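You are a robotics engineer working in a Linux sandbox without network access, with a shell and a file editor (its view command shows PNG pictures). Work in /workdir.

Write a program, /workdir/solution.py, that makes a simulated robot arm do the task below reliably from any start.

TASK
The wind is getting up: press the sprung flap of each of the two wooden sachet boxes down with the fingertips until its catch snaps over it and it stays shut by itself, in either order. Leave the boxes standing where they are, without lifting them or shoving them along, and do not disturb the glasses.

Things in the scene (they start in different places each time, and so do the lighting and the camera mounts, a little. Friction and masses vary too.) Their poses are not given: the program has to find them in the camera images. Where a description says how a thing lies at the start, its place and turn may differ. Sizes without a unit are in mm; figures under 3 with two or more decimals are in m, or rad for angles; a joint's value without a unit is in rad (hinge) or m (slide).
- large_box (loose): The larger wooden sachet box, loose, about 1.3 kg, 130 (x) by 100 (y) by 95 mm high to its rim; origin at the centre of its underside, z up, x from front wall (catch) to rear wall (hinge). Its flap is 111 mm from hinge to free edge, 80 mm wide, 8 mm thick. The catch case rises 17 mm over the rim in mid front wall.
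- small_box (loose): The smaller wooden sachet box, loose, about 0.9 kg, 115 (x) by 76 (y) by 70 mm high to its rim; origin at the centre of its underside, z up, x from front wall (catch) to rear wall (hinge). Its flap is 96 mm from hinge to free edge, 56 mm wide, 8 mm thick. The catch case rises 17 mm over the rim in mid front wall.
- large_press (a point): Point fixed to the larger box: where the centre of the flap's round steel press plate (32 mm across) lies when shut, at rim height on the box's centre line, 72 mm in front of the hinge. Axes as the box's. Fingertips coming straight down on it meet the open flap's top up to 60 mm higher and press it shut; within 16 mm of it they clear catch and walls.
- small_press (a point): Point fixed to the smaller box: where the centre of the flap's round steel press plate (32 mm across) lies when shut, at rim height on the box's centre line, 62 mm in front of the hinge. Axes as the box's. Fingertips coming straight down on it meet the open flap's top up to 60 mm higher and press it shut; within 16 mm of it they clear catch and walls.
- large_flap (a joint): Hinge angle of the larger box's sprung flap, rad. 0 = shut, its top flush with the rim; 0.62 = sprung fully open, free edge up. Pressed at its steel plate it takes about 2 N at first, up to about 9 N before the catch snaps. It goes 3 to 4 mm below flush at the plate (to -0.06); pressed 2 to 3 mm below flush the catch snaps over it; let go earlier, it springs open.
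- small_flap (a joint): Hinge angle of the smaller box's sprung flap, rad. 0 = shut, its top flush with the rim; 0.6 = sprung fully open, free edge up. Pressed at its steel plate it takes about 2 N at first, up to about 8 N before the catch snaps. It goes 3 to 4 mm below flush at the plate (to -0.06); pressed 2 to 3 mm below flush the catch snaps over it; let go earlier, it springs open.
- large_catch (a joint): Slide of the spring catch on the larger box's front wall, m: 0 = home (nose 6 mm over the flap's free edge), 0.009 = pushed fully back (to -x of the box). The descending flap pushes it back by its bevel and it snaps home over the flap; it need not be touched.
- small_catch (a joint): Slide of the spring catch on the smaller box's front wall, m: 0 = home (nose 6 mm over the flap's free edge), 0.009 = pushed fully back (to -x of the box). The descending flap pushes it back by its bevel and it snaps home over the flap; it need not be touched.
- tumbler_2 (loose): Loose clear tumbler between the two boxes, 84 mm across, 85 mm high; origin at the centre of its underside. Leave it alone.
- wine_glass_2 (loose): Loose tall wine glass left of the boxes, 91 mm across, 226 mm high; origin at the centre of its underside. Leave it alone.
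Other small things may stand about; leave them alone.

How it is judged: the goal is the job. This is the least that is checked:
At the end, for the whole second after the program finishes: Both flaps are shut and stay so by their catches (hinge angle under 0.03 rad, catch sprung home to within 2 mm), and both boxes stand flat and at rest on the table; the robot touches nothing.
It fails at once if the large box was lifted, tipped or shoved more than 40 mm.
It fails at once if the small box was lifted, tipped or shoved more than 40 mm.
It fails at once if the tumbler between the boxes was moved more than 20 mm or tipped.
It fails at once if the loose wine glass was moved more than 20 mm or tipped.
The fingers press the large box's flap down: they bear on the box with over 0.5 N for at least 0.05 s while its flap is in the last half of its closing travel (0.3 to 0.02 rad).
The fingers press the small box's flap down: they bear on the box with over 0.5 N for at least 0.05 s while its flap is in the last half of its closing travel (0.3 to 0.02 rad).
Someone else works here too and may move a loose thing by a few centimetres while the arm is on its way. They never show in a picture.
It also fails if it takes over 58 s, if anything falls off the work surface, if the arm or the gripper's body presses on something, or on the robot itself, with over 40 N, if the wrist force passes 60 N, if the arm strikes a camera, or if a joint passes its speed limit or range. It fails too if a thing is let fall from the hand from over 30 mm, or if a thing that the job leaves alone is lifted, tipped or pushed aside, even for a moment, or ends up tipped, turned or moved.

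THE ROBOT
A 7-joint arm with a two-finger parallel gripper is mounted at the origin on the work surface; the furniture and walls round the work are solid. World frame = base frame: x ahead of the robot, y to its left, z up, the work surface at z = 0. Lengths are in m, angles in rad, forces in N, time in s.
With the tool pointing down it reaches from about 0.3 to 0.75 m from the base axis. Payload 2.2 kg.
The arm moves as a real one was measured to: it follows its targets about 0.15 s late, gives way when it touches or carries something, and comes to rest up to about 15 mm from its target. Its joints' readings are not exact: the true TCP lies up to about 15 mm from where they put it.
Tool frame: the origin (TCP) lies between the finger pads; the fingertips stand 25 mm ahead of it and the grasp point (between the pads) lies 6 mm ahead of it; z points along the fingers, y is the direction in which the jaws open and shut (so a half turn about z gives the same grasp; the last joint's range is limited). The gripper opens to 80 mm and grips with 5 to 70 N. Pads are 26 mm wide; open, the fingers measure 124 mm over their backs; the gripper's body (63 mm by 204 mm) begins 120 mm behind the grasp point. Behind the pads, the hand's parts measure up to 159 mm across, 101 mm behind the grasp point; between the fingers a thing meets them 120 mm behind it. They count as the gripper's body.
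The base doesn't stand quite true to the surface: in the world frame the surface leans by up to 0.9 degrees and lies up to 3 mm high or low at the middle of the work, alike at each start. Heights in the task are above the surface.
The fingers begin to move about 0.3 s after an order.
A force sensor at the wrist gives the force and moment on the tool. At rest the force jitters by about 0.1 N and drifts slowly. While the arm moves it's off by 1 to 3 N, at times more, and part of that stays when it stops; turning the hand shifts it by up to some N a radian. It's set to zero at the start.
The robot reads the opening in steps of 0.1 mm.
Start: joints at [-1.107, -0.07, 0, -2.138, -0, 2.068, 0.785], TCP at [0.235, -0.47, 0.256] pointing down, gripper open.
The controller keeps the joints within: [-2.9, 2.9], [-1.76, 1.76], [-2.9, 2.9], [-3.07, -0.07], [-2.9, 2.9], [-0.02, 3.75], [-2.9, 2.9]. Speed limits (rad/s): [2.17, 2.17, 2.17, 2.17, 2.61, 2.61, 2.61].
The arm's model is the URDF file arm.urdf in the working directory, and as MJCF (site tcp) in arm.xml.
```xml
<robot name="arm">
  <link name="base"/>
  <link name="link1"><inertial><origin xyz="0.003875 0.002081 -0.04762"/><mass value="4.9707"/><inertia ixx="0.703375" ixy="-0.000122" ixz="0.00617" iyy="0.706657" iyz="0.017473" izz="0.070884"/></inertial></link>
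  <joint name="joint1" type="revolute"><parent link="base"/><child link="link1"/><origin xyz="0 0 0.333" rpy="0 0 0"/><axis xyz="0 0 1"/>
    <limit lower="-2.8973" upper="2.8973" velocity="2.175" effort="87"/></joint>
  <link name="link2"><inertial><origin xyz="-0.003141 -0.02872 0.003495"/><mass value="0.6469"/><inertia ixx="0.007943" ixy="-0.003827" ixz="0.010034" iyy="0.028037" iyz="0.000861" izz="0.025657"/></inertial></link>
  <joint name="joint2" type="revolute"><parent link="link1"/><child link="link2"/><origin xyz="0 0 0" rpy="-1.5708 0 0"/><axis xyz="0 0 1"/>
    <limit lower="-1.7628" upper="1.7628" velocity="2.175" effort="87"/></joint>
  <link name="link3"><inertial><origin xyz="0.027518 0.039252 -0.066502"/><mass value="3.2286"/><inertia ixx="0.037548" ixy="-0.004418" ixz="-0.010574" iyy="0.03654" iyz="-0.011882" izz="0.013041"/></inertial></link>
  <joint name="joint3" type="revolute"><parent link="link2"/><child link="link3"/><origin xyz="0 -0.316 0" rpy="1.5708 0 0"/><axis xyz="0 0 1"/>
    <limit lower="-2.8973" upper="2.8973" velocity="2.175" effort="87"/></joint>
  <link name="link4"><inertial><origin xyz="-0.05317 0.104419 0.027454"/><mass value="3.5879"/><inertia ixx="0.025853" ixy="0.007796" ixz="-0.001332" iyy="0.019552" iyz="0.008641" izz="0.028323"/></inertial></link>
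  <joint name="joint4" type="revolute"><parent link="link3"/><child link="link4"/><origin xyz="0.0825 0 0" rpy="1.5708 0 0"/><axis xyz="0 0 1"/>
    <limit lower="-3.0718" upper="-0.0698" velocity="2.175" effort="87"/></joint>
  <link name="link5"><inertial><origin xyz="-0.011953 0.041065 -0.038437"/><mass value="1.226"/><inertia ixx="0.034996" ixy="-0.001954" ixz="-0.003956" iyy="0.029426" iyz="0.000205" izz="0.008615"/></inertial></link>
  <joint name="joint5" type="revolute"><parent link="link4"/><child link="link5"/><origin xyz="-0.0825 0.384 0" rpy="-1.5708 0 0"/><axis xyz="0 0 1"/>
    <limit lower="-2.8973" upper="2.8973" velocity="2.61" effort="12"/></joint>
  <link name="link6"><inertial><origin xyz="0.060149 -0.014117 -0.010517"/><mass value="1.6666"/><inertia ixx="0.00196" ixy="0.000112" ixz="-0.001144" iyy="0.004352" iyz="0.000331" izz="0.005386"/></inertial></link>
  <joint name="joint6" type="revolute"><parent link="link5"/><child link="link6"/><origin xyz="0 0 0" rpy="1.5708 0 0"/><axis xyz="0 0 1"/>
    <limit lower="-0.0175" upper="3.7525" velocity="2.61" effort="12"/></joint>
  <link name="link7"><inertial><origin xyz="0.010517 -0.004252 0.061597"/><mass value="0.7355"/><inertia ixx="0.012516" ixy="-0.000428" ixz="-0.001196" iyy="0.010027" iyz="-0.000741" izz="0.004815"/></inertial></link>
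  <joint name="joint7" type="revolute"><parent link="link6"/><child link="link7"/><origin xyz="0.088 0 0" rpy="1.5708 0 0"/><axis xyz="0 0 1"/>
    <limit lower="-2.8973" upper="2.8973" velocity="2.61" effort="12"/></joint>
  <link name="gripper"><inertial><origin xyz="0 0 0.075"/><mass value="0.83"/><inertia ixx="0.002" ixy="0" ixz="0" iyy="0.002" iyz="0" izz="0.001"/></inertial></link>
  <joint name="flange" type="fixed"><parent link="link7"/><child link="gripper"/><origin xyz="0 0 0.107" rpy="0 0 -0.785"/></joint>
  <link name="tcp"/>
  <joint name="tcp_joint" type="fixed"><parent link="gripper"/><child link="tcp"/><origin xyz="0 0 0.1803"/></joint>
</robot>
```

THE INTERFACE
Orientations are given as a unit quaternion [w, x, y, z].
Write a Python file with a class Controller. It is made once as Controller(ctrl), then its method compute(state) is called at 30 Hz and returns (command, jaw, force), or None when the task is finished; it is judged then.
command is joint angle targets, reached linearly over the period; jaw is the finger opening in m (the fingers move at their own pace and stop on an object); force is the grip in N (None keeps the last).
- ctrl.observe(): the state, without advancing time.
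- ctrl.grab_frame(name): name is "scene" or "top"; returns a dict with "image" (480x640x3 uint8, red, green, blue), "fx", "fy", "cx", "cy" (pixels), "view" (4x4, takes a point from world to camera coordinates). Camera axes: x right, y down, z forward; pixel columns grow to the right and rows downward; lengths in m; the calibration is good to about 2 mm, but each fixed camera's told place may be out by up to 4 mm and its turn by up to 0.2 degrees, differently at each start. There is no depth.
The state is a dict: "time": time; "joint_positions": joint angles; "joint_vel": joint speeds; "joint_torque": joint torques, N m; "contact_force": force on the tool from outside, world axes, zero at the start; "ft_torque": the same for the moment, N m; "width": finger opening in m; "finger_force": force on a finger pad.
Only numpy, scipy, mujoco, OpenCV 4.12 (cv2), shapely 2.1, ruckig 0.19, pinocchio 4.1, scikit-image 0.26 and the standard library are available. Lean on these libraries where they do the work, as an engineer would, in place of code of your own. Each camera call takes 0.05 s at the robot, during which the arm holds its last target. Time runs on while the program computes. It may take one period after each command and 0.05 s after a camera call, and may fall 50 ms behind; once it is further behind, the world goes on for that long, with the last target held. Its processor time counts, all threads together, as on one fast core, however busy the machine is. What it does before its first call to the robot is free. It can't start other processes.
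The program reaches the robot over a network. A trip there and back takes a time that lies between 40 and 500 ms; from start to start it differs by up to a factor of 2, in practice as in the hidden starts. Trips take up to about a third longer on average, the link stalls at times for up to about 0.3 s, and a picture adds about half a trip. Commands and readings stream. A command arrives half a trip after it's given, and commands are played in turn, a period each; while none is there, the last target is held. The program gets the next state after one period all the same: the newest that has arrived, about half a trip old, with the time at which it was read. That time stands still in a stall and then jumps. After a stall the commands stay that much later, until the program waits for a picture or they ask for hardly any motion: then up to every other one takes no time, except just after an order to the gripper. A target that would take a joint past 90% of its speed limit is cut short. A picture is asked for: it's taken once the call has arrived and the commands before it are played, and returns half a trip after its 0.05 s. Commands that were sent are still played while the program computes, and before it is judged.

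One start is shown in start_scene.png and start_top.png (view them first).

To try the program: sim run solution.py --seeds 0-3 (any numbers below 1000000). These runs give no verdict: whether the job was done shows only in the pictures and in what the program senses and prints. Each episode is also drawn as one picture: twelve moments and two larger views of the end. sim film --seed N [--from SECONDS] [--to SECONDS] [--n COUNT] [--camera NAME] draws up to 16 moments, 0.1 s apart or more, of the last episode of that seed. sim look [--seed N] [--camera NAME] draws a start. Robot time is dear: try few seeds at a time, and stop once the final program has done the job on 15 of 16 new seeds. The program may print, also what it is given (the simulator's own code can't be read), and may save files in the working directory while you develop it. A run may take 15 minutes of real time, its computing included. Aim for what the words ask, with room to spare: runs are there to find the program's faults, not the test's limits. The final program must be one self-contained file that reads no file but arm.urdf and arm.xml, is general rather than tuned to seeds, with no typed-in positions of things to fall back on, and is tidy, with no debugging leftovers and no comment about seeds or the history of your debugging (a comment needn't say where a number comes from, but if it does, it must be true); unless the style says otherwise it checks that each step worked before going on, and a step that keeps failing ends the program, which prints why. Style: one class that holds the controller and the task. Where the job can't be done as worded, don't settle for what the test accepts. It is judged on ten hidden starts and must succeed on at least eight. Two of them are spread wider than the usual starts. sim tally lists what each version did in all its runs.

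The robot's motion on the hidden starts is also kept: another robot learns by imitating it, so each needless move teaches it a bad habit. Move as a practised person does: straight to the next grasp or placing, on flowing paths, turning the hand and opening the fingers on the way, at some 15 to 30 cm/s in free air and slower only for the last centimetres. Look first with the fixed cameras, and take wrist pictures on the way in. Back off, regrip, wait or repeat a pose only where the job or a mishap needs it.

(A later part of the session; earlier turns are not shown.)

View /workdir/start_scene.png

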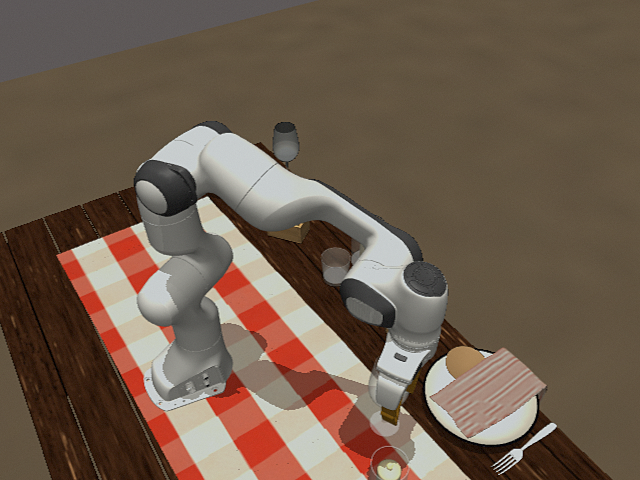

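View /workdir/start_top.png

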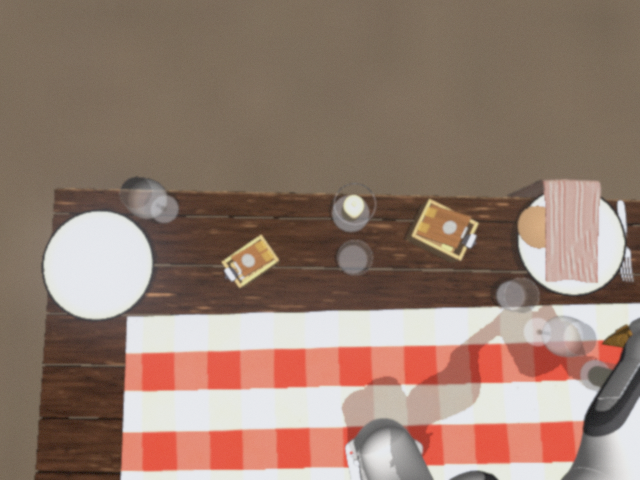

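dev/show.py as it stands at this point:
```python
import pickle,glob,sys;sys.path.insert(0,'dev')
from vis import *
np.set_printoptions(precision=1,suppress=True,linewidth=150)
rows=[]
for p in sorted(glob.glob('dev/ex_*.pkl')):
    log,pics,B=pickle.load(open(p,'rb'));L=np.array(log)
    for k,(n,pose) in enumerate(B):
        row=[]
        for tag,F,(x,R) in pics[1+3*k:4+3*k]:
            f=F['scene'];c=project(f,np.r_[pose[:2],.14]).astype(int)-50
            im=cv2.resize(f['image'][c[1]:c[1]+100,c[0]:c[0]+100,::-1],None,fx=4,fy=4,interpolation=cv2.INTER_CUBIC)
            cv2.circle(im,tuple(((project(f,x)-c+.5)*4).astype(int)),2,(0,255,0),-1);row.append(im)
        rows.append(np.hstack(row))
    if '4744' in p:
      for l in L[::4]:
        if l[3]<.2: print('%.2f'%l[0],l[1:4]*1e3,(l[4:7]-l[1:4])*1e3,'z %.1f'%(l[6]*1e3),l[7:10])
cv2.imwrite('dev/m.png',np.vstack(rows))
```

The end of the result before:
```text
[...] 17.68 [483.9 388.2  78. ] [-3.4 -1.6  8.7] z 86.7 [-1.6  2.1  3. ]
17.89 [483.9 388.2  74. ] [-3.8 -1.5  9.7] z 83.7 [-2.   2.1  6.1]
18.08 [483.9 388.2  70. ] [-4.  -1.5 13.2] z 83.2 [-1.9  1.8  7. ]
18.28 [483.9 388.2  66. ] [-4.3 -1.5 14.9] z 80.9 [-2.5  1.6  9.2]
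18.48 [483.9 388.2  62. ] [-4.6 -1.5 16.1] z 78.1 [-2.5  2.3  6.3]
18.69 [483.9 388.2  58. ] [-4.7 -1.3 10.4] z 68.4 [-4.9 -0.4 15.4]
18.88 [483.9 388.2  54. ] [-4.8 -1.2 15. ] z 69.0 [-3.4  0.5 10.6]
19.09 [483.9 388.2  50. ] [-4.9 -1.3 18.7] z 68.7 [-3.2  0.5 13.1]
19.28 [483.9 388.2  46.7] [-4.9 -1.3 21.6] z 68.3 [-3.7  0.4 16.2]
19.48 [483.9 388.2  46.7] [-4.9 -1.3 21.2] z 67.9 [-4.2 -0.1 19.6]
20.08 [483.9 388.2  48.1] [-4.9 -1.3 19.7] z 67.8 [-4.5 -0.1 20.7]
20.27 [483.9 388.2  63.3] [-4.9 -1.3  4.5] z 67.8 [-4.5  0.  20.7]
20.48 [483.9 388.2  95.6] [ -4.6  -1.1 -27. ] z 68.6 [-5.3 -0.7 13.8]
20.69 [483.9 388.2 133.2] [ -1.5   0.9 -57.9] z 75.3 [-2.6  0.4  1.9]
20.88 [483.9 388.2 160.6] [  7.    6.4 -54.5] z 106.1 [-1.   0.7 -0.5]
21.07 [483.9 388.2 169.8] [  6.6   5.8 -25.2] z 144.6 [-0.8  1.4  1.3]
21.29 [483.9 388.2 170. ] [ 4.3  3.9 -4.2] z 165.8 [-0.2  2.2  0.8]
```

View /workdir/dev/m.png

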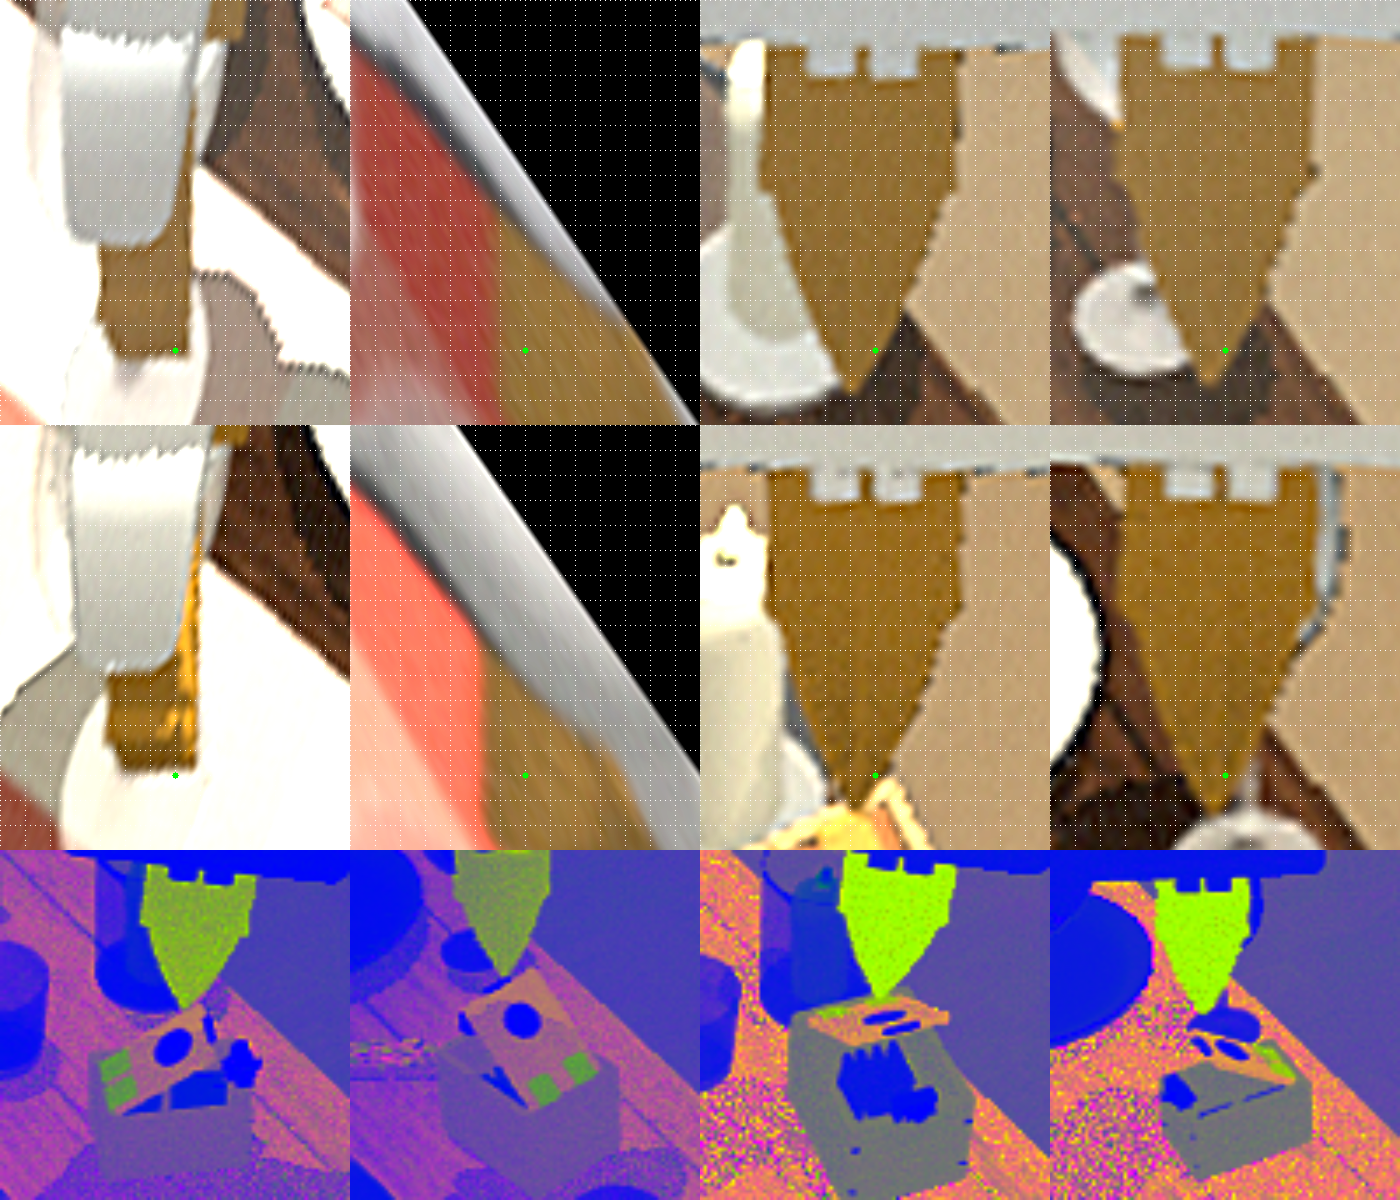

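```bash
cd /workdir; cat > solution.py <<'E'
"""Press the sprung flaps of two sachet boxes shut with the closed fingertips.

The top camera finds the boxes. The hand arcs to a point just over each flap,
where one scene picture shows whether the box is still in its place and where
the fingertips really are. The press ends by feel, and the next picture
confirms that the flap has stayed shut.
"""
from collections import deque
from itertools import permutations
from types import SimpleNamespace

import cv2
import mujoco
import numpy as np
from ruckig import InputParameter, Ruckig, Trajectory
from scipy.interpolate import BPoly
from scipy.spatial.transform import Rotation

PERIOD = 1 / 30

# Boxes (m, rad). "flap" and "plate" are distances from the hinge.
BOXES = (
    dict(name="large", length=0.130, width=0.100, height=0.095,
         flap=0.111, flap_width=0.080, plate=0.072, open_angle=0.62),
    dict(name="small", length=0.115, width=0.076, height=0.070,
         flap=0.096, flap_width=0.056, plate=0.062, open_angle=0.60),
)
BOARD = 0.008            # thickness of the walls and the flap
HINGE_INSET = 0.010      # from the box's rear face
PLATE_RADIUS = 0.016
CATCH_HEIGHT = 0.017

# Parts of a drawn box and their rough colours; each of the four walls is a part.
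TABLE, RIM, INSIDE, FLAP, BRASS, PLATE, CASE, NOSE, FLAP_EDGE, CASE_SIDE, WALL = range(11)
PART_COLOURS = [(62, 40, 28), (200, 155, 105), (105, 90, 70), (150, 98, 60), (185, 148, 62),
                (160, 160, 160), (190, 190, 190), (70, 70, 72), (95, 62, 38), (85, 85, 85),
                *[(110, 85, 56)] * 4]

# Hand (m, N). The closed fingers form a chisel: (half width, height over the tips).
TIP_AHEAD = 0.025
PAD_WIDTH = 0.026
FINGER_PROFILE = ((0.003, 0.0), (0.021, 0.036), (0.036, 0.078), (0.039, 0.082), (0.039, 0.115))
GRIP = 20.0

# Motion (m, m/s). HOVER, CREEP_FROM and MISS_DEPTH count from a box's rim.
ARC_HEIGHT = 0.33        # an arc with its control points here passes over a wine glass
HOVER = 0.105
CREEP_FROM = 0.025
MISS_DEPTH = 0.022
CATCH_MARGIN = 0.003     # aim this far to the hinge side of the plate's centre
TRAVEL_SPEED, DESCENT_SPEED, CREEP_SPEED = 0.29, 0.15, 0.04
ACCELERATION, JERK = 0.9, 6.0

# Pressing (N, m).
CATCH_FORCE = 5.5        # more than the flap's spring alone pushes back
CATCH_TRAVEL = 0.005     # least further travel while the catch gives way
STOP_FORCE = 13.0        # ends a press once the catch has given way
MAX_FORCE = 22.0
MAX_SIDE_FORCE = 12.0
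MAX_LEAD = 0.028         # target below fingertips: bounds the force if the link stalls
PRESS_TIMEOUT = 4.0
MAX_TRIES = 3

# Vision.
WINDOW = 88              # pixels across a box's image window
MIN_MATCH = 0.5          # least correlation of a model with the picture
MOVED_DISTANCE = 0.018   # beyond what the two cameras' calibration errors explain
MOVED_TURN = 0.10


class Controller:
    """The job is a generator that yields once for each control period."""

    def __init__(self, ctrl):
        cv2.setNumThreads(1)
        self.ctrl = ctrl
        self.model = mujoco.MjModel.from_xml_path("arm.xml")
        self.data = mujoco.MjData(self.model)
        self.palette = self._features(np.array([PART_COLOURS]))[0]
        self.state = None
        self.joints = self.tip = self.yaw = self.jaw = None  # the present targets
        self.job = self._job()

    def compute(self, state):
        self.state = state
        try:
            next(self.job)
        except StopIteration as end:
            print(end.value)
            return None
        return self.joints, self.jaw, GRIP

    # ------------------------------------------------------------------ task

    def _job(self):
        """Shut both flaps, the nearer first. Returns the closing message."""
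        self.joints, self.jaw = np.array(self.state["joint_positions"]), self.state["width"]
        self.tip, axes = self._forward(self.joints)
        self.yaw = np.arctan2(axes[1, 0], axes[0, 0])

        camera = self._eye(self.ctrl.grab_frame("scene"))
        for _ in range(MAX_TRIES):
            boxes = self._find_boxes(self.ctrl.grab_frame("top"))
            if boxes:
                break
        else:
            return "Stopped: the top camera does not show both boxes."

        self.jaw = 0.0
        boxes.sort(key=lambda b: np.linalg.norm(b.pose[:2] - self.tip[:2]))
        box, other = boxes
        while True:
            yield from self._hover_over(box, camera)
            aim = self._inspect(box, other)
            if box.status != "shut" and aim is None:
                return f"Stopped: the scene camera does not show the {box.name} box and the fingers."
            if box.status == "open":
                if box.presses == MAX_TRIES:
                    return f"Stopped: the {box.name} box's flap is open after {MAX_TRIES} presses."
                box.presses += 1
                latched = yield from self._press(aim)
                box.status = "pressed"
                if not latched:
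                    print(f"The {box.name} box's catch was not felt; looking at it.")
                elif other.status == "open":
                    box, other = other, box
            elif other.status == "shut":
                return "Done: both flaps are seen to stay shut."
            else:
                box, other = other, box

    def _hover_over(self, box, camera):
        """Bring the fingertips over a box, with the hand broadside to the scene camera."""
        goal = self._press_point(box, box.pose) + (0, 0, HOVER)
        yaw = np.arctan2(goal[1] - camera[1], goal[0] - camera[0])
        if np.linalg.norm(goal[:2] - self.tip[:2]) < box.width / 2:
            path, yaw = [self.tip, (*self.tip[:2], goal[2])], self.yaw
        else:
            path = [self.tip, (*self.tip[:2], ARC_HEIGHT), (*goal[:2], ARC_HEIGHT), goal]
        yield from self._follow(path, yaw, TRAVEL_SPEED)
        for _ in range(round(1 / PERIOD)):  # the arm lags: let it arrive
            arrived = np.linalg.norm(self._measured_tip() - self.tip) < 0.03
            if arrived and np.abs(self.state["joint_vel"]).max() < 0.12:
                break
            yield

    def _inspect(self, box, other):
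        """Update the boxes from a scene picture taken with the hand over `box`.

        Returns the fingertip target that really meets its press plate, or None
        if the box or the fingers cannot be made out.
        """
        for _ in range(MAX_TRIES):
            frame = self.ctrl.grab_frame("scene")
            self.state = self.ctrl.observe()
            tip, axes = self._forward(self.state["joint_positions"])
            tip_error, hidden = self._find_fingers(frame, tip, axes)
            if other.status == "pressed":
                self._track_box(frame, other, hidden)
            pose = self._track_box(frame, box, hidden)
            if box.status == "shut":
                return None
            if pose is not None and tip_error is not None:
                return self._aim(frame, box, self._refine(frame, box, pose, hidden), tip_error)
        return None

    def _aim(self, frame, box, seen_pose, tip_error):
        """The target that puts the fingertips on the line of sight to the press point.

        The top camera's fix says how far along that line to go, or the rim's
        height if the box has been moved since.
        """
        seen = self._press_point(box, seen_pose)
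        ray = seen - self._eye(frame)
        ray /= np.linalg.norm(ray)
        aim = seen - tip_error
        change = seen_pose - box.pose
        box.moved |= bool(np.hypot(*change[:2]) > MOVED_DISTANCE or abs(change[2]) > MOVED_TURN)
        if box.moved:
            box.pose = seen_pose
            aim += ray * (box.height - aim[2]) / ray[2]
        else:
            aim += ray * (ray @ (self._press_point(box, box.pose) - aim))
        return np.array([aim[0], aim[1], box.height])

    def _press(self, aim):
        """Push the flap down to its stop. Returns whether the catch was felt to give way."""
        rest = np.array(self.state["contact_force"])
        recent = deque([np.zeros(2)], maxlen=3)
        read_at, catch_met_at = self.state["time"], None
        for _ in self._descend(aim):
            yield
            if self.state["time"] == read_at:
                continue
            read_at = self.state["time"]
            force = self.state["contact_force"] - rest
            recent.append((force[2], np.hypot(*force[:2])))
            push, side = np.min(recent, axis=0)  # ignores the spike of an impact
            height = self._measured_tip()[2] - aim[2]
            if catch_met_at is None and push > CATCH_FORCE:
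                catch_met_at = height
            gave_way = catch_met_at is not None and catch_met_at - height > CATCH_TRAVEL
            if gave_way and push > STOP_FORCE:
                return True
            if push > MAX_FORCE or side > MAX_SIDE_FORCE or height < -MISS_DEPTH:
                break
        return False

    def _descend(self, aim):
        """Swing in over the aim point while above the flap, then creep straight down."""
        path = [self.tip] + [aim + (0, 0, z) for z in (HOVER - 0.015, HOVER - 0.025, CREEP_FROM)]
        yield from self._follow(path, self.yaw, DESCENT_SPEED, CREEP_SPEED)
        for _ in range(round(PRESS_TIMEOUT / PERIOD)):
            if self.tip[2] > min(aim[2], self._measured_tip()[2] - MAX_LEAD):
                self._set_target(self.tip - (0, 0, CREEP_SPEED * PERIOD), self.yaw)
            yield

    @classmethod
    def _press_point(cls, box, pose):
        x = box.length / 2 - HINGE_INSET - box.plate + CATCH_MARGIN
        return cls._to_world(pose, np.array([x, 0, box.height]))

    # ---------------------------------------------------------------- motion

    def _follow(self, control_points, yaw, speed, end_speed=0.0):
        """Move the fingertips smoothly along a Bezier curve, turning to `yaw` on the way."""
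        curve = BPoly(np.array(control_points)[:, None], [0, 1])
        grid = np.linspace(0, 1, 400)
        arc = np.r_[0, np.cumsum(np.linalg.norm(np.diff(curve(grid), axis=0), axis=1))]
        limits, timing = InputParameter(1), Trajectory(1)
        limits.current_position, limits.target_position = [0.0], [arc[-1]]
        limits.target_velocity, limits.max_velocity = [end_speed], [speed]
        limits.max_acceleration, limits.max_jerk = [ACCELERATION], [JERK]
        Ruckig(1).calculate(limits, timing)
        start_yaw = self.yaw
        for time in np.linspace(0, timing.duration, int(timing.duration / PERIOD) + 2)[1:]:
            done = timing.at_time(time)[0][0]
            self._set_target(curve(np.interp(done, arc, grid)),
                             start_yaw + (yaw - start_yaw) * done / arc[-1])
            yield

    def _set_target(self, tip, yaw):
        """Solve the joint targets for a nearby pose with the fingers pointing down."""
        self.tip, self.yaw = tip, yaw
        wanted = Rotation.from_euler("xz", [np.pi, yaw]).as_matrix()
        jacobian = np.zeros((6, 7))
        for _ in range(3):
            reached, axes = self._forward(self.joints)
            mujoco.mj_jac(self.model, self.data, jacobian[:3], jacobian[3:], reached,
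                          self.model.body("gripper").id)
            jacobian[:, 2] = 0  # joint 3 stays still, which keeps the elbow upright
            error = np.r_[tip - reached, Rotation.from_matrix(wanted @ axes.T).as_rotvec()]
            self.joints = np.clip(self.joints + np.linalg.pinv(jacobian, 1e-2) @ error,
                                  *(self.model.jnt_range + (0.05, -0.05)).T)

    def _forward(self, joints):
        """Fingertip position and tool axes for the given joint angles."""
        self.data.qpos[:] = joints
        mujoco.mj_kinematics(self.model, self.data)
        mujoco.mj_comPos(self.model, self.data)
        tcp = self.data.site("tcp")
        axes = tcp.xmat.reshape(3, 3).copy()
        return tcp.xpos + TIP_AHEAD * axes[:, 2], axes

    def _measured_tip(self):
        return self._forward(self.state["joint_positions"])[0]

    # ---------------------------------------------------------------- vision
    # A box's pose is (x, y, yaw, flap angle).

    def _find_boxes(self, frame):
        """Both open boxes from a top picture, or an empty list."""
        boxes = [SimpleNamespace(**sizes, pose=None, status="open", presses=0, moved=False)
                 for sizes in BOXES]
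        fits = [[self._fit_at_plate(frame, box, pixel) for box in boxes]
                for pixel in self._plate_candidates(frame)]
        best = max(((first[0], second[1]) for first, second in permutations(fits, 2)),
                   key=lambda pair: pair[0][0] + pair[1][0])
        if min(score for score, _ in best) < MIN_MATCH:
            return []
        for box, (_, pose) in zip(boxes, best):
            box.pose = self._refine(frame, box, pose, np.zeros(frame["image"].shape[:2], bool))
        return boxes

    def _plate_candidates(self, frame):
        """The two to four pixels that look most like a grey disc on wood."""
        red, green, blue = cv2.split(cv2.blur(frame["image"], (3, 3)).astype(np.float32) + 1)
        grey = red < 1.4 * blue
        wood = (red > 1.6 * blue) & (green > 1.2 * blue) & (red < 2 * green)
        radius = PLATE_RADIUS * frame["fx"] / (self._eye(frame)[2] - BOXES[0]["height"])
        distance = np.hypot(*np.mgrid[-14:15, -14:15]) / radius
        score = 1.0
        for mask, zone in ((grey, distance < 0.65), (wood, abs(distance - 1.45) < 0.22)):
            score = score * cv2.filter2D(mask.astype(np.float32), -1, zone / zone.sum())
        score = cv2.GaussianBlur(score, (0, 0), 1)
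        pixels = []
        while len(pixels) < 2 or (len(pixels) < 4 and score.max() > 0.5):
            pixels.append(cv2.minMaxLoc(score)[3])
            cv2.circle(score, pixels[-1], round(4 * radius), 0, -1)
        return pixels

    def _fit_at_plate(self, frame, box, pixel):
        """Best (score, pose) of an open box turned about a plate seen at `pixel`."""
        plate = self._back_project(frame, pixel, box.height + box.plate * np.sin(box.open_angle))
        offset = box.length / 2 - HINGE_INSET - box.plate * np.cos(box.open_angle)
        corner, region = self._window(frame, pixel, WINDOW)
        seen = self._features(frame["image"][region])
        fits = []
        for yaw in np.radians(np.arange(0, 360, 10)):
            pose = np.array([plate[0] - offset * np.cos(yaw), plate[1] - offset * np.sin(yaw),
                             yaw, box.open_angle])
            parts = self._draw_box(frame, box, pose, corner, 1)
            near = self._near_box(parts)
            a, b = (image[near] for image in (seen, self._paint(parts, self.palette)))
            score = np.corrcoef((a - a.mean(0)).ravel(), (b - b.mean(0)).ravel())[0, 1]
            fits.append((score, pose))
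        return max(fits, key=lambda fit: fit[0])

    def _track_box(self, frame, box, hidden):
        """Search round a box's last place and note whether its flap is open or shut.

        Returns its rough pose, or None if it is not seen.
        """
        centre = self._box_pixel(frame, box, box.pose)
        corner, region = self._window(frame, centre, WINDOW + 56)
        seen = self._features(frame["image"][region])
        seen[hidden[region]] = np.median(seen, axis=(0, 1))
        seen = cv2.GaussianBlur(seen, (5, 5), 0.9)
        origin = centre - WINDOW / 2
        fits = []
        for angle in (box.open_angle, 0.0) if box.presses else (box.open_angle,):
            for turn in np.radians([-30, -20, -10, 0, 10, 20, 30]):
                pose = np.array([*box.pose[:2], box.pose[2] + turn, angle])
                parts = self._draw_box(frame, box, pose, origin, 1)
                scores = cv2.matchTemplate(seen, self._paint(parts, self.palette),
                                           cv2.TM_CCOEFF_NORMED,
                                           mask=self._near_box(parts).astype(np.uint8))
                _, score, _, place = cv2.minMaxLoc(scores)
                pose[:2] = self._back_project(frame, corner + place + WINDOW / 2, box.height)[:2]
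                fits.append((score, pose))
        score, pose = max(fits, key=lambda fit: fit[0])
        if score < MIN_MATCH:
            return None
        box.status = "open" if pose[3] else "shut"
        return pose

    def _refine(self, frame, box, pose, hidden):
        """Fit a box's place, turn and part colours to the picture by robust Gauss-Newton steps."""
        corner, region = self._window(frame, self._box_pixel(frame, box, pose), WINDOW)
        seen = cv2.GaussianBlur(self._features(frame["image"][region]), (3, 3), 0.6)
        palette = self.palette.copy()
        steps = np.diag([0.0015, 0.0015, 0.025, 0])[:3]
        for _ in range(6):
            parts = self._draw_box(frame, box, pose, corner, 3)
            used = self._near_box(parts[1::3, 1::3]) & ~hidden[region]
            labels = parts[1::3, 1::3][used]
            residual = (seen - self._paint(parts, palette))[used]
            for part in np.unique(labels):
                palette[part] += np.median(residual[labels == part], axis=0)
            residual = (seen - self._paint(parts, palette))[used].ravel()
            weight = 1 / np.hypot(1, residual / 20)
            slopes = []
            for step in steps:
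                more, less = (self._paint(self._draw_box(frame, box, p, corner, 3), palette)
                              for p in (pose + step, pose - step))
                slopes.append(weight * (more - less)[used].ravel() / 2)
            pose = pose + np.linalg.lstsq(np.transpose(slopes), weight * residual, None)[0] @ steps
        return pose

    def _find_fingers(self, frame, tip, axes):
        """Match the closed fingers' yellow outline near where the joints put it.

        Returns their offset across the line of sight (None if they are not
        seen) and a mask of the pixels that they hide.
        """
        points = tip + np.array([(x * PAD_WIDTH / 2, y * half, -height) for x in (-1, 1)
                                 for y in (-1, 1) for half, height in FINGER_PROFILE]) @ axes.T
        outline = cv2.convexHull(self._project(frame, points).astype(np.float32))[:, 0]
        reach, scale = 11, 4
        corner, region = self._window(frame, outline.mean(0), WINDOW)
        features = self._features(frame["image"][region])
        yellow = cv2.resize(features[..., 1] - 0.3 * features[..., 0], None, fx=scale, fy=scale)
        shape = np.zeros(yellow.shape, np.uint8)
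        cv2.fillConvexPoly(shape, self._subpixels(outline - corner, scale), 1, cv2.LINE_8, 4)
        level = np.percentile(yellow[shape > 0], 70)
        grey = self.palette[PLATE, 1] - 0.3 * self.palette[PLATE, 0]
        finger_like = np.clip(((yellow - grey) / max(level - grey, 1) - 0.5) / 0.3, 0, 1)
        inner = (slice(reach * scale, -reach * scale),) * 2
        # Fingers score and a band beside them counts against; the band stops
        # short of the outline's upper end, where the fingers run on.
        band = cv2.dilate(shape, np.ones((6 * scale + 1,) * 2))
        template = (2.0 * shape - band).astype(np.float32)
        template[:np.flatnonzero(shape.any(1))[0] + 10 * scale] = 0
        scores = cv2.matchTemplate(2 * finger_like.astype(np.float32) - 1, template[inner],
                                   cv2.TM_CCORR)
        _, score, _, place = cv2.minMaxLoc(scores / np.abs(template).sum())
        shift = np.array(place) / scale - reach

        hidden = np.zeros(frame["image"].shape[:2], np.uint8)
        cv2.fillConvexPoly(hidden, self._subpixels(outline + shift, 1), 1, cv2.LINE_8, 4)
        hidden = cv2.dilate(hidden, np.ones((5, 5))) > 0
        if score < MIN_MATCH:
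            return None, hidden
        depth = frame["view"][2] @ (*tip, 1)
        return depth * shift / (frame["fx"], frame["fy"]) @ frame["view"][:2, :3], hidden

    @staticmethod
    def _features(image):
        """Two log colour ratios, which shadows hardly change, and a weak log brightness."""
        red, green, blue = cv2.split(np.log(image.astype(np.float32) + 8))
        return cv2.merge([50 + 260 * (red - green), 50 + 170 * (green - blue), 45 * green])

    # --------------------------------------------------------- drawing a box

    @staticmethod
    def _box_faces(box, angle, from_front):
        """(part, corners) of a box's faces in its own frame, in drawing order."""
        def rectangle(x0, x1, half_width, z, y=0.0):
            return np.array([(x0, y - half_width, z), (x1, y - half_width, z),
                             (x1, y + half_width, z), (x0, y + half_width, z)])

        def sides(top, depth):
            bottom = top - (0, 0, depth)
            return [np.array([bottom[i - 1], bottom[i], top[i], top[i - 1]]) for i in range(4)]

        rear, side, height = box.length / 2, box.width / 2, box.height
        rim = rectangle(-rear, rear, side, height)
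        body = list(enumerate(sides(rim, height), WALL))
        body += [(RIM, rim), (INSIDE, rectangle(BOARD - rear, rear - BOARD, side - BOARD, height))]

        case = rectangle(-rear - 0.006, -rear + 0.006, 0.0155, height + CATCH_HEIGHT)
        catch = [(NOSE, rectangle(-rear, -rear + 0.015, 0.012, height + 0.005))]
        catch += [(CASE_SIDE, face) for face in sides(case, CATCH_HEIGHT)] + [(CASE, case)]

        z = BOARD / 2
        top = rectangle(-box.flap, 0, box.flap_width / 2, z)
        disc = PLATE_RADIUS * np.exp(2j * np.pi * np.arange(16) / 16) - box.plate
        edges = sides(top, BOARD) + [top[::-1] - (0, 0, BOARD)] if angle else []
        flap = [(FLAP_EDGE, face) for face in edges]
        flap += [(FLAP, top), (PLATE, np.column_stack([disc.real, disc.imag, np.full(16, z)])),
                 (PLATE, rectangle(-box.flap, 0.007 - box.flap, 0.015, z))]
        flap += [(BRASS, rectangle(-0.022, 0, 0.011, z, y * box.flap_width / 4)) for y in (-1, 1)]
        swing = cv2.Rodrigues(np.array([0, angle, 0.0]))[0]
        flap = [(part, face @ swing.T + (rear - HINGE_INSET, 0, height - z)) for part, face in flap]
        return body + (catch + flap if angle and not from_front else flap + catch)

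    def _draw_box(self, frame, box, pose, corner, scale):
        """Part numbers of a box in the window at `corner`, drawn `scale` times as fine."""
        from_front = (self._eye(frame)[:2] - pose[:2]) @ (np.cos(pose[2]), np.sin(pose[2])) < 0
        faces = self._box_faces(box, pose[3], from_front)
        points = self._to_world(pose, np.vstack([face for _, face in faces]))
        pixels = self._subpixels(self._project(frame, points) - corner, scale)
        parts = np.zeros((WINDOW * scale,) * 2, np.uint8)
        for part, face in faces:
            polygon, pixels = pixels[:len(face)], pixels[len(face):]
            if cv2.contourArea(polygon, True) < 0:  # faces the camera
                cv2.fillConvexPoly(parts, polygon, part, cv2.LINE_8, 4)
        return parts

    @staticmethod
    def _paint(parts, palette):
        """The feature image that a camera would give of the drawn parts."""
        table = np.zeros((256, 1, 3), np.uint8)
        table[:len(palette), 0] = np.clip(palette, 0, 255)
        image = cv2.resize(cv2.LUT(cv2.merge([parts] * 3), table), (WINDOW, WINDOW),
                           interpolation=cv2.INTER_AREA)
        return cv2.GaussianBlur(image.astype(np.float32), (5, 5), 0.9)

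    @staticmethod
    def _near_box(parts):
        return cv2.dilate(parts, np.ones((7, 7))) != TABLE

    # -------------------------------------------------------------- geometry

    @staticmethod
    def _to_world(pose, points):
        return points @ cv2.Rodrigues(np.array([0, 0, pose[2]]))[0].T + (pose[0], pose[1], 0)

    @staticmethod
    def _eye(frame):
        return -frame["view"][:3, 3] @ frame["view"][:3, :3]

    @staticmethod
    def _project(frame, points):
        local = points @ frame["view"][:3, :3].T + frame["view"][:3, 3]
        focal, centre = (frame["fx"], frame["fy"]), (frame["cx"], frame["cy"])
        return local[..., :2] / local[..., 2:] * focal + centre

    @classmethod
    def _back_project(cls, frame, pixel, z):
        ray = np.array([(pixel[0] - frame["cx"]) / frame["fx"],
                        (pixel[1] - frame["cy"]) / frame["fy"], 1]) @ frame["view"][:3, :3]
        eye = cls._eye(frame)
        return eye + ray * (z - eye[2]) / ray[2]

    @classmethod
    def _box_pixel(cls, frame, box, pose):
        return cls._project(frame, np.array([pose[0], pose[1], box.height]))

    @staticmethod
    def _window(frame, centre, size):
        """Corner and slices of a square about `centre`, kept inside the picture."""
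        rows, columns = frame["image"].shape[:2]
        u, v = np.clip(np.subtract(centre, size / 2), 0, (columns - size, rows - size)).astype(int)
        return np.array([u, v]), (slice(v, v + size), slice(u, u + size))

    @staticmethod
    def _subpixels(pixels, scale):
        """OpenCV fixed-point coordinates (4 fraction bits) in an image `scale` times as fine."""
        return np.round(((pixels + 0.5) * scale - 0.5) * 16).astype(np.int32)
E
cat > dev/off.py <<'E'
import sys,pickle,glob,time,copy;sys.path.insert(0,'.')
import solution as S,numpy as np,cv2
np.set_printoptions(precision=1,suppress=True,linewidth=150)
c=S.Controller(None);sc=[];mm=cv2.minMaxLoc
def spy(a): r=mm(a);sc.append(r[1]);return r
cv2.minMaxLoc=spy
rng=np.random.default_rng(0)
for p in sorted(glob.glob('dev/ex_*.pkl')):
    log,pics,B=pickle.load(open(p,'rb'))
    t=time.time();boxes=sorted(c._find_boxes(pics[0][1]['top']),key=lambda b:b.pose[1]);print('find',time.time()-t,[(b.name,(b.pose-o[1])*1e3) for b,o in zip(boxes,B)])
    for i,k in((1,0),(3,0),(4,0),(4,1),(6,1),(6,0)):
        tag,F,(x,R)=pics[i];f=F['scene'];b=boxes[k];b.presses=1
        t=time.time();e,h=c._find_fingers(f,x,R);fs=sc[-1];t1=time.time();sc.clear();pose=c._track_box(f,b,h);t2=time.time();so,ss=max(sc[:7]),max(sc[7:]);r=c._refine(f,b,pose,h);t3=time.time()
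        print(tag,b.name,b.status,'f%.2f open%.2f shut%.2f'%(fs,so,ss),'e',e*1e3,'coarse',(pose-b.pose)[:3]*1e3,'fine',(r-b.pose)[:3]*1e3,'aim',(c._aim(f,copy.copy(b),r,e)-c._press_point(b,b.pose))*1e3,np.diff([t,t1,t2,t3])*1e3)
        E=[]
        for _ in range(5):
            b2=copy.copy(b);b2.pose=b.pose+rng.uniform(-1,1,4)*[.04,.04,.5,0];E.append(c._refine(f,b2,c._track_box(f,b2,h),h)-r)
        print('    spread',np.abs(E).max(0)*1e3)
E
python3 dev/off.py
```

```bash
cd /workdir; time (for s in $(seq 8 47); do sim look --seed $s --camera top >/dev/null; done)
cat > dev/offtop.py <<'E'
import sys,pickle,glob;sys.path.insert(0,'.')
import solution as S,numpy as np,cv2
np.set_printoptions(precision=2,suppress=True,linewidth=150)
c=S.Controller(None);f=pickle.load(open('dev/probe_546505836.pkl','rb'))['top'];T=[]
for p in sorted(glob.glob('pics/look_*.png')):
    if p.endswith('_9.png'):continue
    f['image']=cv2.imread(p)[...,::-1].copy()
    print(p,np.array([[c._fit_at_plate(f,S.SimpleNamespace(**b),px)[0] for b in S.BOXES] for px in c._plate_candidates(f)]).ravel(),end=' ')
    B=c._find_boxes(f);print([b.pose[:2] for b in B]);im=cv2.imread(p)
    for b in B:
        for k,face in c._box_faces(b,b.pose[3],True):
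            if k in(S.RIM,S.CASE):cv2.polylines(im,[np.round(c._project(f,c._to_world(b.pose,face))).astype(np.int32)],True,(0,255,0) if b.name=='large' else (255,255,0))
    T.append(im[170:310,110:530])
cv2.imwrite('dev/m.png',np.vstack([np.hstack(T[i:i+4]) for i in range(0,len(T)-3,4)]))
E
python3 dev/offtop.py
```

View /workdir/dev/m.png

```text
find 0.1874232292175293 [('small', array([ 0.7, -0.5, -2.1, 16.5])), ('large', array([-0.2,  0.8,  2. , 31.6]))]
hover small open f0.93 open0.81 shut0.55 e [-5.6  4.4  0.6] coarse [-0.4  7.   0. ] fine [ 0.5  7.9 -3.5] aim [3.9 0.9 0. ] [  5.  133.2  23.8]
    spread [0.  0.  1.2 0. ]
up small shut f0.94 open0.48 shut0.85 e [-5.9  4.1  0.1] coarse [-0.4  7.   0. ] fine [0.3 7.5 7.1] aim [4.1 1.1 0. ] [  3.7 127.5  21.5]
    spread [0.  0.  1.1 0. ]
hover small shut f0.94 open0.52 shut0.89 e [-4.5  2.5 -0.5] coarse [-0.4  7.   0. ] fine [0.1 7.  8.7] aim [2.8 2.4 0. ] [  3.4 127.7  21.2]
    spread [0.  0.  1.4 0. ]
hover large open f0.94 open0.78 shut0.42 e [-4.5  2.5 -0.5] coarse [-0.3  3.1  0. ] fine [-0.7  5.   2.8] aim [2.7 0.6 0. ] [  3.4 127.9  23.7]
    spread [0.2 0.2 7.  0. ]
up large shut f0.94 open0.44 shut0.84 e [-4.8  2.1 -1. ] coarse [-0.3  3.1  0. ] fine [-0.9  4.2 -0.3] aim [3.1 0.5 0. ] [  3.4 128.4  22.5]
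    spread [0.1 0.  1.8 0. ]
up small shut f0.94 open0.52 shut0.89 e [-4.8  2.1 -1. ] coarse [-0.4  7.   0. ] fine [0.1 7.  9.2] aim [3.2 2.8 0. ] [  3.5 134.7  27.8]
    spread [0. 0. 1. 0.]
find 0.20867252349853516 [('large', array([-0.5, -0.2, -0.5,  9.3])), ('small', array([-0.9,  0.3, -0.1, 24.9]))]
hover large open f0.92 open0.62 shut0.42 e [-3.3  4.3  1.8] coarse [7.6 2.3 0. ] fine [ 8.1  2.5 -6.5] aim [ 8.7 -4.7  0. ] [  3.5 131.6  25.3]
    spread [0.1 0.1 3.7 0. ]
up large shut f0.92 open0.40 shut0.69 e [-3.3  4.3  1.8] coarse [7.6 2.3 0. ] fine [ 9.1  3.2 -6.7] aim [ 9.3 -4.4  0. ] [  3.7 130.5  22.3]
    spread [0.  0.  0.4 0. ]
hover large shut f0.93 open0.42 shut0.73 e [-4.6  1.3 -1.7] coarse [7.6 2.3 0. ] fine [ 8.9  3.2 -3.5] aim [10.7 -1.2  0. ] [  3.7 129.7  23.5]
    spread [0.  0.  0.8 0. ]
hover small open f0.93 open0.70 shut0.63 e [-4.6  1.3 -1.7] coarse [ 5.5 -0.4  0. ] fine [ 6.  -1.  17.1] aim [10.1 -3.4  0. ] [  3.6 140.   23.3]
    spread [0.  0.1 7.1 0. ]
up small shut f0.94 open0.59 shut0.76 e [-4.6  1.3 -1.7] coarse [ 5.5 -0.4  0. ] fine [ 6.  -1.3  6.6] aim [10.2 -3.5  0. ] [  3.7 131.8  21.5]
    spread [0.1 0.1 2.6 0. ]
up large shut f0.94 open0.42 shut0.73 e [-4.6  1.3 -1.7] coarse [7.6 2.3 0. ] fine [ 8.9  3.2 -3.7] aim [10.7 -1.1  0. ] [  3.5 133.2  23.4]
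    spread [0.1 0.  0.9 0. ]
```

```text
pics/look_1.png [0.84 0.54 0.57 0.8  0.14 0.13] [array([0.44, 0.27]), array([ 0.44, -0.09])]
pics/look_10.png [0.55 0.71 0.73 0.46 0.19 0.24 0.29 0.25] [array([0.46, 0.39]), array([ 0.47, -0.16])]
pics/look_11.png [0.74 0.61 0.51 0.75 0.19 0.22] [array([ 0.49, -0.09]), array([0.51, 0.31])]
pics/look_12.png [0.8  0.52 0.59 0.78 0.28 0.24 0.17 0.18] [array([0.47, 0.37]), array([ 0.49, -0.16])]
pics/look_13.png [0.8  0.53 0.54 0.68 0.26 0.26 0.29 0.25] [array([0.43, 0.34]), array([ 0.43, -0.11])]
pics/look_14.png [0.77 0.6  0.51 0.74 0.28 0.25 0.31 0.32] [array([ 0.45, -0.11]), array([0.47, 0.45])]
pics/look_15.png [0.72 0.57 0.61 0.8 ] [array([ 0.52, -0.07]), array([0.41, 0.41])]
pics/look_16.png [0.74 0.56 0.53 0.69 0.17 0.2  0.28 0.28] [array([ 0.48, -0.13]), array([0.48, 0.28])]
pics/look_17.png [0.89 0.52 0.55 0.76] [array([0.46, 0.37]), array([ 0.46, -0.13])]
pics/look_18.png [0.75 0.53 0.53 0.78 0.24 0.23 0.19 0.21] [array([ 0.46, -0.14]), array([0.49, 0.28])]
pics/look_19.png [0.82 0.48 0.59 0.75 0.28 0.28] [array([0.48, 0.33]), array([ 0.48, -0.16])]
pics/look_2.png [0.78 0.53 0.6  0.75 0.27 0.26 0.25 0.22] [array([ 0.52, -0.07]), array([0.5 , 0.39])]
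pics/look_20.png [0.76 0.59 0.51 0.66 0.17 0.2  0.29 0.25] [array([ 0.48, -0.08]), array([0.48, 0.32])]
pics/look_21.png [0.78 0.55 0.52 0.69 0.26 0.22 0.22 0.24] [array([ 0.5 , -0.08]), array([0.47, 0.37])]
pics/look_22.png [0.78 0.59 0.5  0.68 0.27 0.24] [array([ 0.48, -0.18]), array([0.48, 0.22])]
pics/look_23.png [0.77 0.54 0.51 0.74 0.28 0.24] [array([0.49, 0.33]), array([ 0.49, -0.1 ])]
pics/look_24.png [0.77 0.53 0.44 0.73 0.29 0.24 0.2  0.23] [array([ 0.45, -0.13]), array([0.51, 0.22])]
pics/look_25.png [0.76 0.49 0.49 0.72 0.27 0.24 0.23 0.29] [array([0.43, 0.36]), array([ 0.47, -0.1 ])]
pics/look_26.png [0.75 0.51 0.49 0.71 0.2  0.23] [array([ 0.44, -0.08]), array([0.47, 0.38])]
pics/look_27.png [0.78 0.56 0.53 0.72] [array([0.49, 0.31]), array([ 0.44, -0.06])]
pics/look_28.png [0.73 0.53 0.52 0.71] [array([0.42, 0.25]), array([ 0.49, -0.12])]
pics/look_29.png [0.84 0.54 0.53 0.81 0.29 0.25 0.18 0.22] [array([ 0.49, -0.11]), array([0.41, 0.37])]
pics/look_3.png [0.76 0.55 0.5  0.8  0.26 0.32 0.25 0.23] [array([0.52, 0.23]), array([ 0.43, -0.19])]
pics/look_30.png [0.82 0.53 0.56 0.81 0.27 0.24] [array([0.5 , 0.34]), array([ 0.5 , -0.06])]
pics/look_31.png [0.82 0.57 0.56 0.72 0.17 0.15 0.23 0.21] [array([0.41, 0.31]), array([ 0.45, -0.2 ])]
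pics/look_32.png [0.8  0.55 0.51 0.75 0.23 0.22] [array([0.44, 0.21]), array([ 0.44, -0.18])]
pics/look_33.png [0.77 0.48 0.44 0.71 0.28 0.25 0.32 0.36] [array([ 0.42, -0.16]), array([0.53, 0.27])]
pics/look_34.png [0.74 0.5  0.45 0.63 0.28 0.25] [array([ 0.47, -0.1 ]), array([0.46, 0.42])]
pics/look_35.png [0.73 0.61 0.52 0.74] [array([ 0.46, -0.16]), array([0.46, 0.3 ])]
pics/look_36.png [0.82 0.48 0.6  0.72] [array([0.5, 0.4]), array([ 0.49, -0.09])]
pics/look_37.png [0.57 0.73 0.72 0.52 0.28 0.24] [array([ 0.4 , -0.12]), array([0.43, 0.38])]
pics/look_38.png [0.78 0.49 0.54 0.74 0.2  0.23] [array([0.44, 0.28]), array([ 0.46, -0.09])]
pics/look_39.png [0.77 0.54 0.5  0.8  0.25 0.23 0.19 0.21] [array([ 0.41, -0.13]), array([0.47, 0.38])]
pics/look_4.png [0.77 0.51 0.51 0.79 0.23 0.22] [array([ 0.45, -0.08]), array([0.51, 0.22])]
pics/look_40.png [0.76 0.43 0.51 0.74] [array([0.48, 0.3 ]), array([ 0.43, -0.14])]
pics/look_41.png [0.76 0.57 0.51 0.71 0.19 0.21] [array([ 0.5, -0.1]), array([0.49, 0.29])]
pics/look_42.png [0.73 0.55 0.56 0.7  0.14 0.1 ] [array([ 0.48, -0.09]), array([0.49, 0.32])]
pics/look_43.png [0.84 0.52 0.6  0.77] [array([0.41, 0.44]), array([ 0.4 , -0.05])]
pics/look_44.png [0.69 0.47 0.61 0.72] [array([0.44, 0.27]), array([ 0.43, -0.06])]
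pics/look_45.png [0.77 0.45 0.45 0.8  0.25 0.22 0.21 0.22] [array([0.5, 0.3]), array([ 0.52, -0.25])]
pics/look_46.png [0.75 0.57 0.58 0.78 0.18 0.19 0.2  0.29] [array([0.45, 0.23]), array([ 0.51, -0.11])]
pics/look_47.png [0.78 0.44 0.52 0.68 0.34 0.23 0.25 0.23] [array([0.45, 0.28]), array([ 0.47, -0.09])]
pics/look_48.png [0.72 0.48 0.45 0.63 0.2  0.12 0.17 0.29] [array([0.44, 0.25]), array([ 0.44, -0.19])]
pics/look_49.png [0.78 0.48 0.57 0.78 0.19 0.1  0.29 0.29] [array([0.5 , 0.33]), array([ 0.46, -0.21])]
pics/look_5.png [0.76 0.49 0.5  0.77 0.27 0.25 0.2  0.23] [array([0.48, 0.31]), array([ 0.47, -0.14])]
pics/look_6.png [0.44 0.71 0.78 0.5  0.27 0.24 0.19 0.24] [array([ 0.41, -0.07]), array([0.41, 0.4 ])]
pics/look_7.png [0.51 0.75 0.75 0.51] [array([0.51, 0.36]), array([ 0.52, -0.15])]
pics/look_8.png [0.53 0.76 0.75 0.57 0.29 0.26 0.21 0.3 ] [array([ 0.48, -0.06]), array([0.53, 0.28])]

real	1m58.529s
user	0m0.945s
sys	0m0.235s
```

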